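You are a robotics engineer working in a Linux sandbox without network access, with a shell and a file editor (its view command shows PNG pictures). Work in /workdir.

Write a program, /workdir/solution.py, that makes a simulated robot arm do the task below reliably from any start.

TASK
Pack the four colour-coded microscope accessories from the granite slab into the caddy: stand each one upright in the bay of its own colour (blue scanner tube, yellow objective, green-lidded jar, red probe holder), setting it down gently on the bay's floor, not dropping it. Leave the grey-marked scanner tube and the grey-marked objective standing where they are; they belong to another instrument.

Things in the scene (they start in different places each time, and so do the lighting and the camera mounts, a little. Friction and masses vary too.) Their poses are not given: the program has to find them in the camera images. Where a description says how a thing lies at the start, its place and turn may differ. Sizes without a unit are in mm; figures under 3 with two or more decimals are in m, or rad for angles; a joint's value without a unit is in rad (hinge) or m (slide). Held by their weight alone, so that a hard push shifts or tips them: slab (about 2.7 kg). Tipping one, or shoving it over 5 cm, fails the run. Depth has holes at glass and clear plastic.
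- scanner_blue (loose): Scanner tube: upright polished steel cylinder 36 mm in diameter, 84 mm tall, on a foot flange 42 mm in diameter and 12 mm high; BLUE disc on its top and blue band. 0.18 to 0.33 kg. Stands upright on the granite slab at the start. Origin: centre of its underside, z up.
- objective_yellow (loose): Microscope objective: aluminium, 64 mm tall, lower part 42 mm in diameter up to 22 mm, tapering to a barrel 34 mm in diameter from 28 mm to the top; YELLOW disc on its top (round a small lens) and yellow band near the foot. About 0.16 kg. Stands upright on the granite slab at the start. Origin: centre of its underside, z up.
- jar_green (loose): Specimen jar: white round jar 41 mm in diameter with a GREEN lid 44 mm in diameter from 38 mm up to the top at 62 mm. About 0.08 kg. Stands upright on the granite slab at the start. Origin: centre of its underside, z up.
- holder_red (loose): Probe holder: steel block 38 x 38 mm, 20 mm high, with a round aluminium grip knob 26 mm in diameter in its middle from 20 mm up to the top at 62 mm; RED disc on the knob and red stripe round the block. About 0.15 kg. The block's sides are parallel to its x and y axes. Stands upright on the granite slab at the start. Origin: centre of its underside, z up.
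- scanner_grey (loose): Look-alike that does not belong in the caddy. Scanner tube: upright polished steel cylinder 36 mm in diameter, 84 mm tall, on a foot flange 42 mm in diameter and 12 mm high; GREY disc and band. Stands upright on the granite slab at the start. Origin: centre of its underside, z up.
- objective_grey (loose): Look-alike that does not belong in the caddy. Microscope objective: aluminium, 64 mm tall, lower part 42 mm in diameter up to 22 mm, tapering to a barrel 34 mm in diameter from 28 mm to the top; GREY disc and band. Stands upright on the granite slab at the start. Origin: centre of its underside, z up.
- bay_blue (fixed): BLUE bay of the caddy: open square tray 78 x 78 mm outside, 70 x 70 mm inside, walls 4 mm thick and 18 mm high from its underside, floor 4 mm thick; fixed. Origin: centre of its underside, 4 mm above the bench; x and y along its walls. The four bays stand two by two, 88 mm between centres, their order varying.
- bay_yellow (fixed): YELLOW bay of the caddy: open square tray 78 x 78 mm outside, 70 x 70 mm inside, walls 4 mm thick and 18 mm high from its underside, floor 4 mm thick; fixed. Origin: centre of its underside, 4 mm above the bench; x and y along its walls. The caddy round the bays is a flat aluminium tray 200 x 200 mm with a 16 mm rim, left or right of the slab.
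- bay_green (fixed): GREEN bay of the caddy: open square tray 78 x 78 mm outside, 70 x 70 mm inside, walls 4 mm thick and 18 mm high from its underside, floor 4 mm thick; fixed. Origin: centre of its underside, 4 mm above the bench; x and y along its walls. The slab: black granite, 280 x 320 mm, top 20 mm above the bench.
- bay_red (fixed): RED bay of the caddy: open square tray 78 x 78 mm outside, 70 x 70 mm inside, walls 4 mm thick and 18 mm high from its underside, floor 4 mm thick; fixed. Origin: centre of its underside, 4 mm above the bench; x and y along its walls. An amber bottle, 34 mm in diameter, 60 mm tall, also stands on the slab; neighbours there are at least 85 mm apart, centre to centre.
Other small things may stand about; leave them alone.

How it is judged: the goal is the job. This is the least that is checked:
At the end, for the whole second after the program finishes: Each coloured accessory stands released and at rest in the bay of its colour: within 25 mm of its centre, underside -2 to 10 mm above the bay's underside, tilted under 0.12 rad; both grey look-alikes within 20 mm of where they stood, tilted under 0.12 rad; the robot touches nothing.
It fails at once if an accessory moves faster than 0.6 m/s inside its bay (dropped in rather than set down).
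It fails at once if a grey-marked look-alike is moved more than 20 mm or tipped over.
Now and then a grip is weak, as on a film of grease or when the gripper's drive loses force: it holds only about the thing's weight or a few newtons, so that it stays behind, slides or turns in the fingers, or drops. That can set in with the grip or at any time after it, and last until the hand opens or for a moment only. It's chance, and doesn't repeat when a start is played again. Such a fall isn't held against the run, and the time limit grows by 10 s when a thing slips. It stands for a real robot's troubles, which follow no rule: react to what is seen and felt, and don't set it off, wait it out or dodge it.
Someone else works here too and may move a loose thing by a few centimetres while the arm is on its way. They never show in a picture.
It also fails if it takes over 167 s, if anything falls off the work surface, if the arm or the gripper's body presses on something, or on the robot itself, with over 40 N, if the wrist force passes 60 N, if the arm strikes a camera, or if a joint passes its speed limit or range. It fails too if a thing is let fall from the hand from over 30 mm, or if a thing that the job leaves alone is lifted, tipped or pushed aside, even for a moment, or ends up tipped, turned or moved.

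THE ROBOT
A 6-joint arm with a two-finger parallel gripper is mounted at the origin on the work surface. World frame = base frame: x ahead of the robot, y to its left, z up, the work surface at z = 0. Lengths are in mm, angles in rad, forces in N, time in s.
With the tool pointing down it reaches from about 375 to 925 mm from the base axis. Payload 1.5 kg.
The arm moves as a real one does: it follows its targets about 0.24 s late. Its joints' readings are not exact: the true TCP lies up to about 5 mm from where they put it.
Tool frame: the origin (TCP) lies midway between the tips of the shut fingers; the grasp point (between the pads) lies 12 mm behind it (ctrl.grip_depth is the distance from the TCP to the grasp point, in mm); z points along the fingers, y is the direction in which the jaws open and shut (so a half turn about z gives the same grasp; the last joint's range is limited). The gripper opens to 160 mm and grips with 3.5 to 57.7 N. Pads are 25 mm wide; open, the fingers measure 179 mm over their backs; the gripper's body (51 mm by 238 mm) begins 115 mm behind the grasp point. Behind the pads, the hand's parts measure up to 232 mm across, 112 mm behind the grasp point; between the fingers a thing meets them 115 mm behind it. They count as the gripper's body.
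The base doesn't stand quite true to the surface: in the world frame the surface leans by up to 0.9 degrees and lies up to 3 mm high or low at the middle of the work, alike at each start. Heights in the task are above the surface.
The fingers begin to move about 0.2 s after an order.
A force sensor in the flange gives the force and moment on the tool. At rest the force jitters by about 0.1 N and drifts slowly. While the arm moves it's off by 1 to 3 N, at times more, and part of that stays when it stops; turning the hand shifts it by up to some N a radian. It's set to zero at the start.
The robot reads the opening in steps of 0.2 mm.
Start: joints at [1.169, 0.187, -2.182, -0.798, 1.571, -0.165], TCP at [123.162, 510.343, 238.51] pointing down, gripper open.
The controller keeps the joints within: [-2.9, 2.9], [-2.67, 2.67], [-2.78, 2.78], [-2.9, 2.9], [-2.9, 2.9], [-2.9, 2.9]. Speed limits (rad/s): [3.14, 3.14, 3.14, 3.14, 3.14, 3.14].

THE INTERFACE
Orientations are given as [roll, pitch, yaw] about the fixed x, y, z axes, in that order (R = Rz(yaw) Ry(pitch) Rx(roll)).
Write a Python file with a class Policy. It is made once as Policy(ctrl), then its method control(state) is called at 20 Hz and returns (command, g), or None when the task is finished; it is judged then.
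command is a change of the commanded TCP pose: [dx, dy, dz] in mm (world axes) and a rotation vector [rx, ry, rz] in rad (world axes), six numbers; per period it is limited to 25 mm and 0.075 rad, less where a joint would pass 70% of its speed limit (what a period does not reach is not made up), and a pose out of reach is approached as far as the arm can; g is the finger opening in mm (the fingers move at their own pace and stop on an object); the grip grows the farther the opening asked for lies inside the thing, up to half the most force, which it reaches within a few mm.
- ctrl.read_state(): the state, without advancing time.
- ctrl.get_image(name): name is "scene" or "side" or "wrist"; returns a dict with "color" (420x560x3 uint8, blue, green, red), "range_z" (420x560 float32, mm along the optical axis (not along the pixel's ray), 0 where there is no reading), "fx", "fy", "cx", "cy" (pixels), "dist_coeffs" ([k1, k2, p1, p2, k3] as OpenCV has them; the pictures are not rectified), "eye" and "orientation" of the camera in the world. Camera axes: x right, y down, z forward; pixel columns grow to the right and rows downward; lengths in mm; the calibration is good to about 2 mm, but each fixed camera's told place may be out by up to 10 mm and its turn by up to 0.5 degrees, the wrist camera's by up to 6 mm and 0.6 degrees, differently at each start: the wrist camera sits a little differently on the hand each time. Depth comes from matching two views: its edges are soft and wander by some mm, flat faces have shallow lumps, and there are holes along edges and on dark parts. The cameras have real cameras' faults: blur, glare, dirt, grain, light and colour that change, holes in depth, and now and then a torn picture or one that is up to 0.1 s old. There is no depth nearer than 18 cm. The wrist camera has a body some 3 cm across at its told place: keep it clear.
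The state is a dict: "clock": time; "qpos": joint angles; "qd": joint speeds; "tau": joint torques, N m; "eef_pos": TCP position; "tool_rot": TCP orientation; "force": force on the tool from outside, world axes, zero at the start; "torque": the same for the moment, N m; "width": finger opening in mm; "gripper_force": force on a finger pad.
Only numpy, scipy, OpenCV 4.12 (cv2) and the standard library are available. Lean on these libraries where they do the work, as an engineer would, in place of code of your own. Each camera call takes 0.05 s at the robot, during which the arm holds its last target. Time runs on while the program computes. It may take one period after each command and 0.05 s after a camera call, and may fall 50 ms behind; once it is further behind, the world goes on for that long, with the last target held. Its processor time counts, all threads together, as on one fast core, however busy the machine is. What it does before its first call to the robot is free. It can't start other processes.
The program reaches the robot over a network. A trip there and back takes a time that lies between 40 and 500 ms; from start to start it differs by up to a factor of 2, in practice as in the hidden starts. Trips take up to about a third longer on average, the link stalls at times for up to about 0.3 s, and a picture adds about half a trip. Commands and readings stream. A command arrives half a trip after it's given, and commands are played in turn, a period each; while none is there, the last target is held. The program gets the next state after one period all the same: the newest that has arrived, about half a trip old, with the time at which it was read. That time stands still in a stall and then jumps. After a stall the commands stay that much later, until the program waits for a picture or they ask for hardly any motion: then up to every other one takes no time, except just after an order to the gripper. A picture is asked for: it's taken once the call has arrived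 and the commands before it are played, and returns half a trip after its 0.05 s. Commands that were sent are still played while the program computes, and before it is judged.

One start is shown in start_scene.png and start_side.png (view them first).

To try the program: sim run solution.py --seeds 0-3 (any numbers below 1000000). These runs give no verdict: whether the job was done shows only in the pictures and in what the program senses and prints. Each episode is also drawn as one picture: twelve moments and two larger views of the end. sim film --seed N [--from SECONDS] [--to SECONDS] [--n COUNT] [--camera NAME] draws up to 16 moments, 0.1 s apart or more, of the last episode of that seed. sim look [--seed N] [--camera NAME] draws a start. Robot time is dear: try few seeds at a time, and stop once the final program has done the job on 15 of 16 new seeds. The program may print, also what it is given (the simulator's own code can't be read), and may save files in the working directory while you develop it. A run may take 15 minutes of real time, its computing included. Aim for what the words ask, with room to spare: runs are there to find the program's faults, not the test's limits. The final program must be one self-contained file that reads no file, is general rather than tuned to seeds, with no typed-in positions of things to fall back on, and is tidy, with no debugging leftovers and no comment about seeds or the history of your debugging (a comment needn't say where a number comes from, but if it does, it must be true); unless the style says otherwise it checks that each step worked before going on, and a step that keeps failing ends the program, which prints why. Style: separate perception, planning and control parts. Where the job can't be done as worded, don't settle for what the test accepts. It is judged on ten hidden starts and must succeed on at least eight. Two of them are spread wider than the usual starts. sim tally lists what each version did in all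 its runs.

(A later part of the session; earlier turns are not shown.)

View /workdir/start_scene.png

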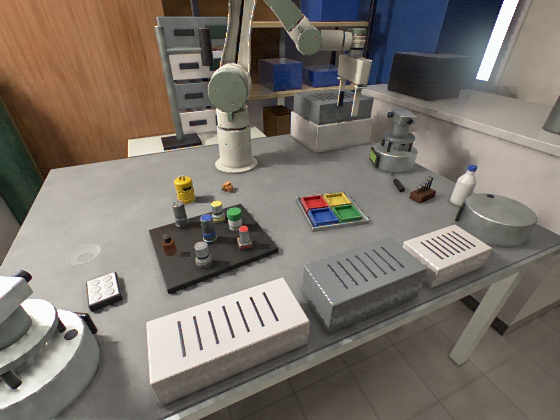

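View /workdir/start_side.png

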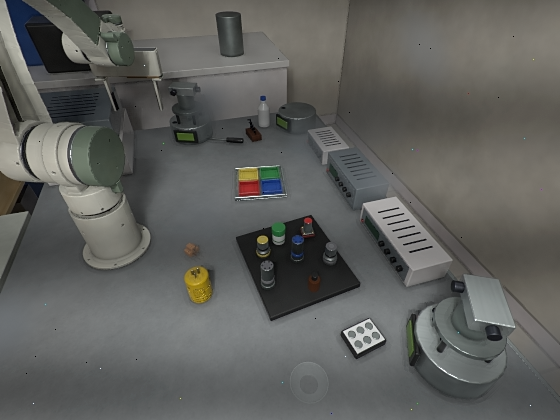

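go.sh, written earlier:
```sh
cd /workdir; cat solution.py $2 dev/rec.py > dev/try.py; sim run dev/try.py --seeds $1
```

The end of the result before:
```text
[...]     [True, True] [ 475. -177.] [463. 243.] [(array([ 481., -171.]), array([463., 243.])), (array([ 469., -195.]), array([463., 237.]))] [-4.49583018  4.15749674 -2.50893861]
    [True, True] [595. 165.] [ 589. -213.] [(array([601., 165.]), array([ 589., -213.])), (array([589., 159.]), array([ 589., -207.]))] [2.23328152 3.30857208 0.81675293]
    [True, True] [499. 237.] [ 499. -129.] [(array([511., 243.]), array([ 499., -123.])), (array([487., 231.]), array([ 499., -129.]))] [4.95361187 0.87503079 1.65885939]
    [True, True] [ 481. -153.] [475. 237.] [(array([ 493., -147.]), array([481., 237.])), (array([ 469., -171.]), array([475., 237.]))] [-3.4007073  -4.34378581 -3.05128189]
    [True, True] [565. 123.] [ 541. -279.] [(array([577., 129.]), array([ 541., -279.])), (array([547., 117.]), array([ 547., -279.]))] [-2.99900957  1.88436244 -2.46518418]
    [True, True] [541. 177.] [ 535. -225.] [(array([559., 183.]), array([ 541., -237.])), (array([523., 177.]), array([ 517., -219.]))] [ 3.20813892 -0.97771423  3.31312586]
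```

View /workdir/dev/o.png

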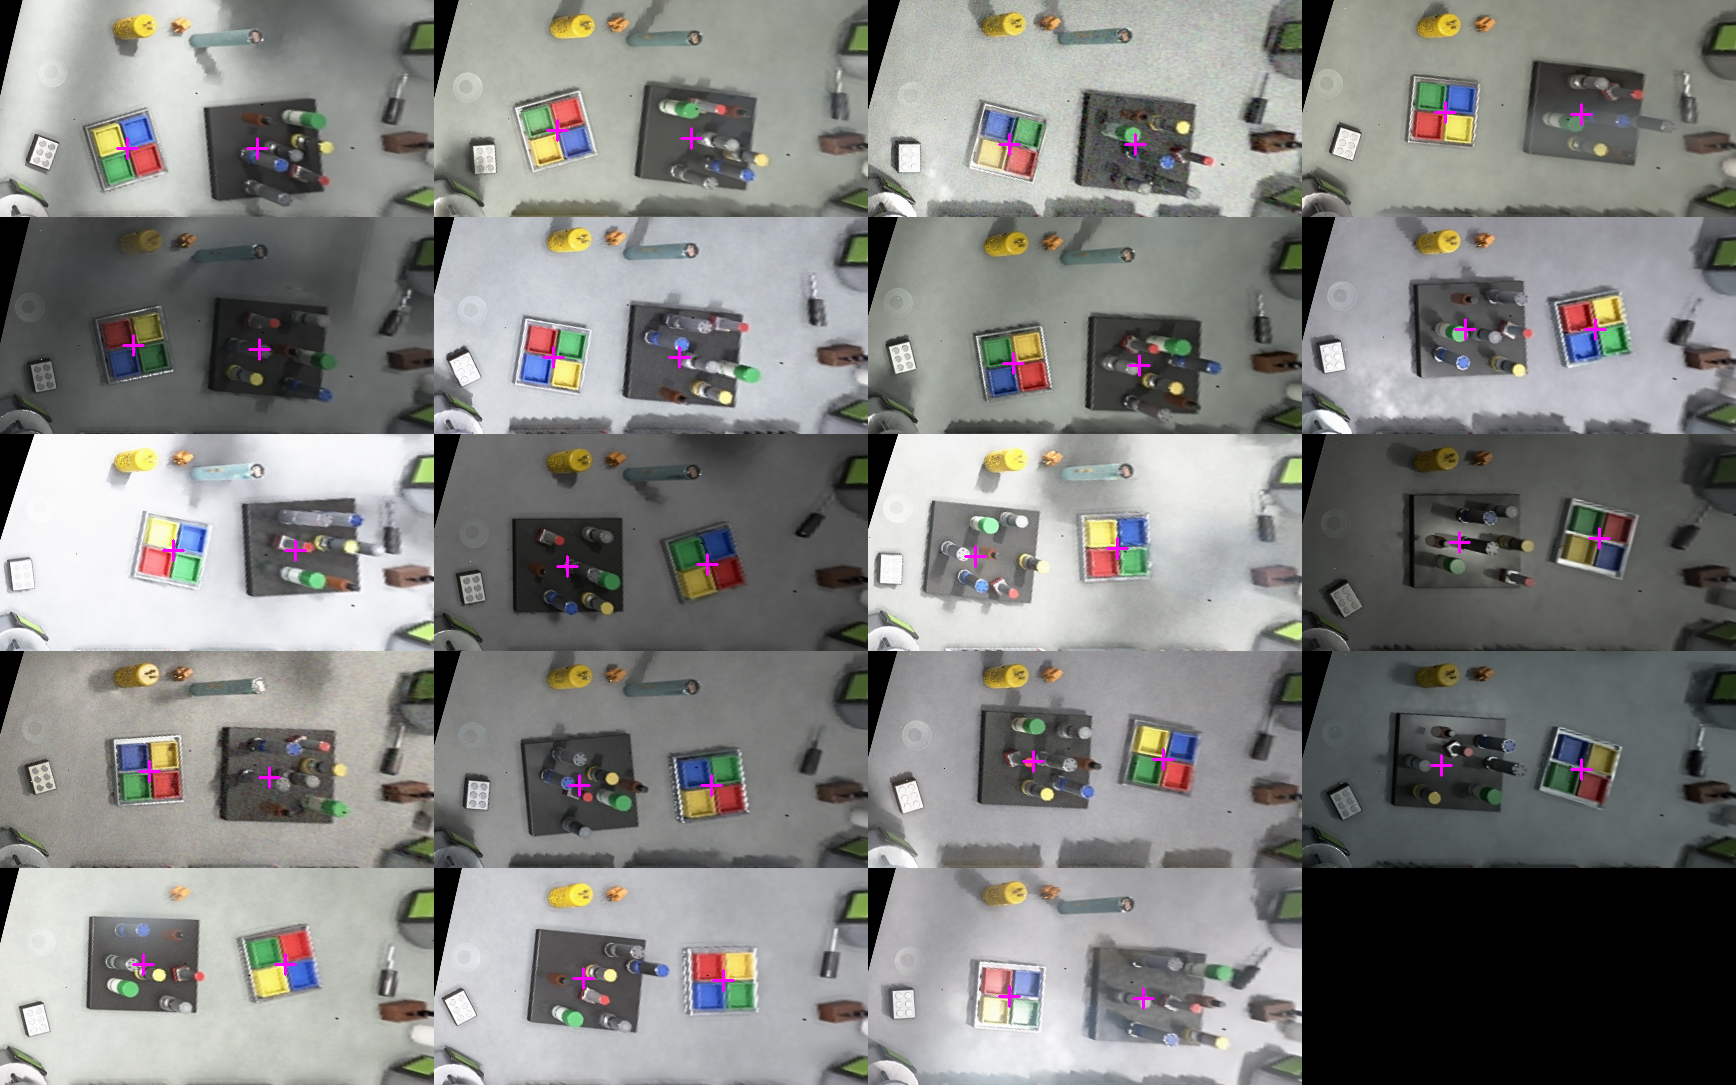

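```bash
cd /workdir; rm dev/rec_* dev/c_*; sh dev/go.sh 4,6,7,8 dev/drop.py
```

```text
seed 4: ran (130.04 s, 0.53 s of it while the program computed)
  peaks (forces smoothed over 0.04 s; joint_speed as a share of its limit): {'wrist_N': 10.78, 'joint_speed': 0.44}
  printed:
    [ 10.9 s] DBG [(None, 0), ('yellow', 2), ('blue', 14), ('yellow', 106), ('red', 132), ('green', 87), ('blue', 114)]
    [ 19.1 s] DBG route z 153 93 93 from [622.77, 149.0, 53.45, 0.14, 0.0] open 64 to [573.43, -362.68, 40.19, 0.14, 0.0]
    [ 21.9 s] INJECT drop objective at [632. -85. 106.   0.   0.]
    [ 23.1 s] objective: it slipped out of the fingers
    [ 25.5 s] the objective leans by 95 degrees
    [ 34.4 s] DBG route z 203 203 203 from [625.93, -134.53, 12.78, -1.72, 0.76] open 64 to [568.33, -366.47, 47.33, -2.5, -0.92]
    [ 44.3 s] DBG touch True at 1.8 slide 0.0 0.0
    [ 50.2 s] DBG off [ 1.5 -0.7  0.4]
    [ 50.2 s] the yellow objective stands in its bay
    [ 59.0 s] DBG route z 95 91 91 from [637.55, 49.92, 51.23, -2.5, 0.0] open 56 to [487.18, -345.23, 39.0, -2.33, 0.0]
    [ 60.9 s] INJECT drop probe holder at [ 563. -147.   91.   -2.    0.]
    [ 62.2 s] probe holder: it slipped out of the fingers
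    [ 76.7 s] DBG route z 91 91 91 from [568.62, -169.75, 31.14, -1.39, 0.0] open 56 to [487.18, -345.23, 39.0, -1.27, 0.0]
    [ 82.8 s] DBG touch True at 0.6 slide 0.0 0.0
    [ 85.3 s] DBG off [ 1.5 -0.8 -0.1]
    [ 85.3 s] the red probe holder stands in its bay
    [ 95.0 s] DBG route z 198 112 112 from [530.5, 222.71, 74.22, -1.27, 0.0] open 66 to [590.88, -276.43, 60.14, -1.27, 0.0]
    [103.9 s] DBG touch True at 1.3 slide 0.1 0.1
    [106.5 s] DBG off [ 1.7 -0.3  0.3]
    [106.5 s] the blue scanner tube stands in its bay
    [115.3 s] DBG route z 149 126 91 from [455.84, 143.51, 51.38, -1.27, 0.0] open 74 to [504.63, -258.98, 38.94, -1.27, 0.0]
    [123.2 s] DBG touch True at 0.0 slide 0.1 0.1
    [125.9 s] DBG off [ 1.9 -0.6 -0.2]
    [125.9 s] the green jar stands in its bay
    [128.2 s] all four accessories stand in their bays
    shift [-1.0438402  -0.99779266 -3.85968979] slab [541.  75.] caddy [ 539.02873993 -310.83158875]
    rec 12331_-3204
seed 6: ran (130.27 s, 0.58 s of it while the program computed)
  peaks (forces smoothed over 0.04 s; joint_speed as a share of its limit): {'wrist_N': 11.5, 'joint_speed': 0.51}
  printed:
    [ 10.8 s] DBG [(None, 0), ('yellow', 102), ('yellow', -2), ('blue', 15), ('blue', 84), ('green', 88), ('red', 125)]
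    [ 19.2 s] DBG route z 155 140 93 from [609.27, 249.67, 53.65, -0.47, 0.0] open 56 to [603.73, -290.98, 40.93, -0.52, 0.0]
    [ 22.4 s] INJECT drop probe holder at [606. -51. 119.  -0.   0.]
    [ 23.7 s] probe holder: it slipped out of the fingers
    [ 35.7 s] DBG route z 93 93 93 from [606.12, -41.75, 32.92, -1.55, 0.0] open 56 to [603.73, -290.98, 40.93, -1.78, 0.0]
    [ 42.8 s] DBG touch True at 0.1 slide 0.0 5.6
    [ 45.6 s] DBG off [ 2.  -0.8 -0. ]
    [ 45.6 s] the red probe holder stands in its bay
    [ 55.0 s] DBG route z 174 162 119 from [464.48, 195.05, 76.21, -1.78, 0.0] open 66 to [516.27, -281.26, 63.73, -1.78, 0.0]
    [ 57.5 s] INJECT drop scanner tube at [526.   8. 174.  -2.   0.]
    [ 58.8 s] scanner tube: it slipped out of the fingers
    [ 62.0 s] the scanner tube leans by 92 degrees
    [ 71.4 s] DBG route z 146 146 145 from [591.42, -76.0, 16.57, 1.53, -0.8] open 66 to [514.56, -286.77, 46.18, 1.27, 0.8]
    [ 80.8 s] DBG touch True at -2.2 slide 0.0 4.0
    [ 85.1 s] DBG off [-0.6 -1.3 -0.3]
    [ 85.1 s] the blue scanner tube stands in its bay
    [ 94.6 s] DBG route z 151 151 93 from [538.94, 253.06, 53.43, 1.27, 0.0] open 74 to [613.44, -203.52, 41.05, 1.27, 0.0]
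    [103.4 s] DBG touch True at -0.5 slide 0.5 0.5
    [106.1 s] DBG off [ 0.2  0.2 -0.2]
    [106.1 s] the green jar stands in its bay
    [115.1 s] DBG route z 157 151 96 from [639.81, 179.31, 55.32, 1.27, 0.0] open 64 to [525.98, -193.8, 43.84, 1.27, 0.0]
    [123.6 s] DBG touch True at -0.7 slide 0.0 5.5
    [126.2 s] DBG off [ 0.3 -0.8 -0.7]
    [126.2 s] the yellow objective stands in its bay
    [128.4 s] all four accessories stand in their bays
    shift [ 0.1329212  -2.74807807  4.83533902] slab [565. 129.] caddy [ 564.85438538 -242.39055252]
    rec 12200_-3415
seed 7: ran (166.57 s, 1.19 s of it while the program computed)
  peaks (forces smoothed over 0.04 s; joint_speed as a share of its limit): {'wrist_N': 12.39, 'joint_speed': 0.52}
  printed:
    [  9.8 s] DBG [('green', 103), ('blue', 152), ('yellow', 101), (None, 0), ('red', 115), ('blue', 33), ('yellow', -17)]
    [ 18.1 s] DBG route z 155 120 93 from [461.43, -339.87, 53.37, 0.4, 0.0] open 74 to [592.41, 179.31, 40.8, 0.4, 0.0]
    [ 22.2 s] INJECT drop jar at [559.  62.  94.   0.   0.]
    [ 23.5 s] jar: it slipped out of the fingers
    [ 26.4 s] the jar leans by 75 degrees
    [ 36.0 s] DBG route z 157 120 110 from [507.0, 90.44, 34.88, -0.44, -0.49] open 74 to [587.98, 183.07, 47.31, -0.7, 0.81]
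    [ 43.7 s] DBG touch True at 1.8 slide 1.5 1.5
    [ 47.8 s] DBG off [0.6 1.8 0.4]
    [ 47.8 s] the green jar stands in its bay
    [ 56.8 s] DBG route z 98 94 94 from [621.51, -208.55, 53.22, -0.7, 0.0] open 56 to [505.97, 162.82, 41.79, -0.81, 0.0]
    [ 59.4 s] INJECT drop probe holder at [524. 104.  94.  -1.   0.]
    [ 61.7 s] probe holder: it slipped out of the fingers
    [ 64.7 s] the probe holder leans by 80 degrees
    [ 73.1 s] probe holder: the fingers met something on the way in
    [ 77.0 s] the probe holder leans by 80 degrees
    [ 85.2 s] DBG route z 157 157 157 from [534.72, 52.37, 30.77, 1.74, -0.62] open 38 to [507.02, 157.31, 48.09, 1.76, 0.78]
    [ 86.8 s] probe holder: it slipped out of the fingers
    [ 90.2 s] the probe holder leans by 76 degrees
    [ 98.4 s] DBG route z 157 157 157 from [537.84, 41.06, 33.76, -1.25, 0.66] open 56 to [506.88, 158.02, 47.46, -1.38, -0.66]
    [106.6 s] DBG touch True at -0.1 slide 0.0 0.0
    [111.4 s] DBG off [ 1.  -1.7 -0.3]
    [111.4 s] the red probe holder stands in its bay
    [122.9 s] DBG touch False at -1.2 slide 3.7 3.7
    [122.9 s] the scanner tube has reached the floor's level without pressing on it
    [124.6 s] scanner tube: the grip was weak as it was lifted (it slid 4 mm)
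    [137.3 s] DBG route z 176 115 115 from [516.5, -188.26, 75.77, 1.04, 0.0] open 66 to [608.89, 92.86, 63.03, 1.04, 0.0]
    [144.7 s] DBG touch True at 0.7 slide 0.1 0.1
    [147.4 s] DBG off [0.8 0.  0. ]
    [147.4 s] the blue scanner tube stands in its bay
    [155.8 s] DBG route z 101 95 95 from [531.07, -260.29, 55.49, 1.04, 0.0] open 64 to [522.45, 76.38, 44.01, 1.04, 0.0]
    [162.6 s] DBG touch True at -0.4 slide 0.0 0.0
    shift [0.72826385 0.55866348 0.55117928] slab [ 541. -279.] caddy [557.43161011 127.84336853]
    rec 12104_-3529
seed 8: ran (166.58 s, 2.41 s of it while the program computed)
  peaks (forces smoothed over 0.04 s; joint_speed as a share of its limit): {'wrist_N': 15.2, 'joint_speed': 0.52}
  printed:
    [ 11.2 s] DBG [(None, 0), ('yellow', 106), ('blue', 107), ('yellow', 3), ('green', 96), ('red', 132), ('blue', 16)]
    [ 20.6 s] DBG route z 155 96 95 from [555.24, 323.23, 53.72, 1.19, 0.0] open 74 to [538.22, -188.53, 41.01, 1.19, 0.0]
    [ 24.0 s] INJECT drop jar at [562. -12.  96.   1.   0.]
    [ 25.4 s] jar: it slipped out of the fingers
    [ 28.7 s] the jar leans by 88 degrees
    [ 31.2 s] jar: there is no room to grip it
    [ 34.9 s] the jar leans by 88 degrees
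    [ 38.6 s] jar: there is no room to grip it
    [ 42.3 s] the jar leans by 88 degrees
    [ 46.0 s] jar: there is no room to grip it
    [ 49.6 s] the jar leans by 88 degrees
    [ 58.8 s] DBG route z 82 82 81 from [664.13, 116.07, 22.89, 0.48, 0.14] open 56 to [690.06, 111.65, 19.75, 1.73, 0.18]
    [ 65.9 s] DBG touch True at 2.4 slide 0.0 8.0
    [ 67.7 s] jar: laid down where there is room to stand it up
    [ 71.5 s] the jar leans by 88 degrees
    [ 80.9 s] DBG route z 117 116 115 from [693.51, 95.39, 18.21, -1.41, -0.69] open 74 to [537.27, -182.61, 47.71, -1.41, 0.85]
    [ 89.6 s] DBG touch True at -0.9 slide 0.0 0.0
    [ 94.0 s] DBG off [ 1.9  0.8 -0.3]
    [ 94.0 s] the green jar stands in its bay
    [105.7 s] DBG touch False at -4.1 slide 0.9 0.9
    [105.7 s] the scanner tube has reached the floor's level without pressing on it
    [107.4 s] scanner tube: the grip was weak as it was lifted (it slid 1 mm)
    [119.6 s] DBG route z 122 118 117 from [485.9, 187.88, 76.28, 0.37, 0.0] open 66 to [450.59, -180.41, 63.82, 0.37, 0.0]
    [122.0 s] INJECT drop scanner tube at [ 457. -110.  117.    0.    0.]
    [124.4 s] scanner tube: it slipped out of the fingers
    [127.0 s] the scanner tube leans by 93 degrees
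    [137.7 s] DBG route z 63 63 63 from [657.96, 38.35, 13.69, -1.07, -0.02] open 66 to [653.99, 40.16, 14.83, -1.51, 0.02]
    [144.1 s] DBG touch True at -0.2 slide 0.0 8.0
    [146.0 s] scanner tube: laid down where there is room to stand it up
    [149.8 s] the scanner tube leans by 92 degrees
    [159.2 s] DBG route z 160 160 160 from [650.35, 35.95, 16.21, -1.52, -0.81] open 66 to [447.47, -175.54, 46.3, -1.0, 0.81]
    shift [1.64056717 0.72904109 0.47670592] slab [493. 261.] caddy [ 498.46620178 -140.65572739]
    rec 12528_-3374
seed 4 drawn, picture: /workdir/pics/film_35_4.png
seed 6 drawn, picture: /workdir/pics/film_35_6.png
seed 7 drawn, picture: /workdir/pics/film_35_7.png
seed 8 drawn, picture: /workdir/pics/film_35_8.png
4 run
```

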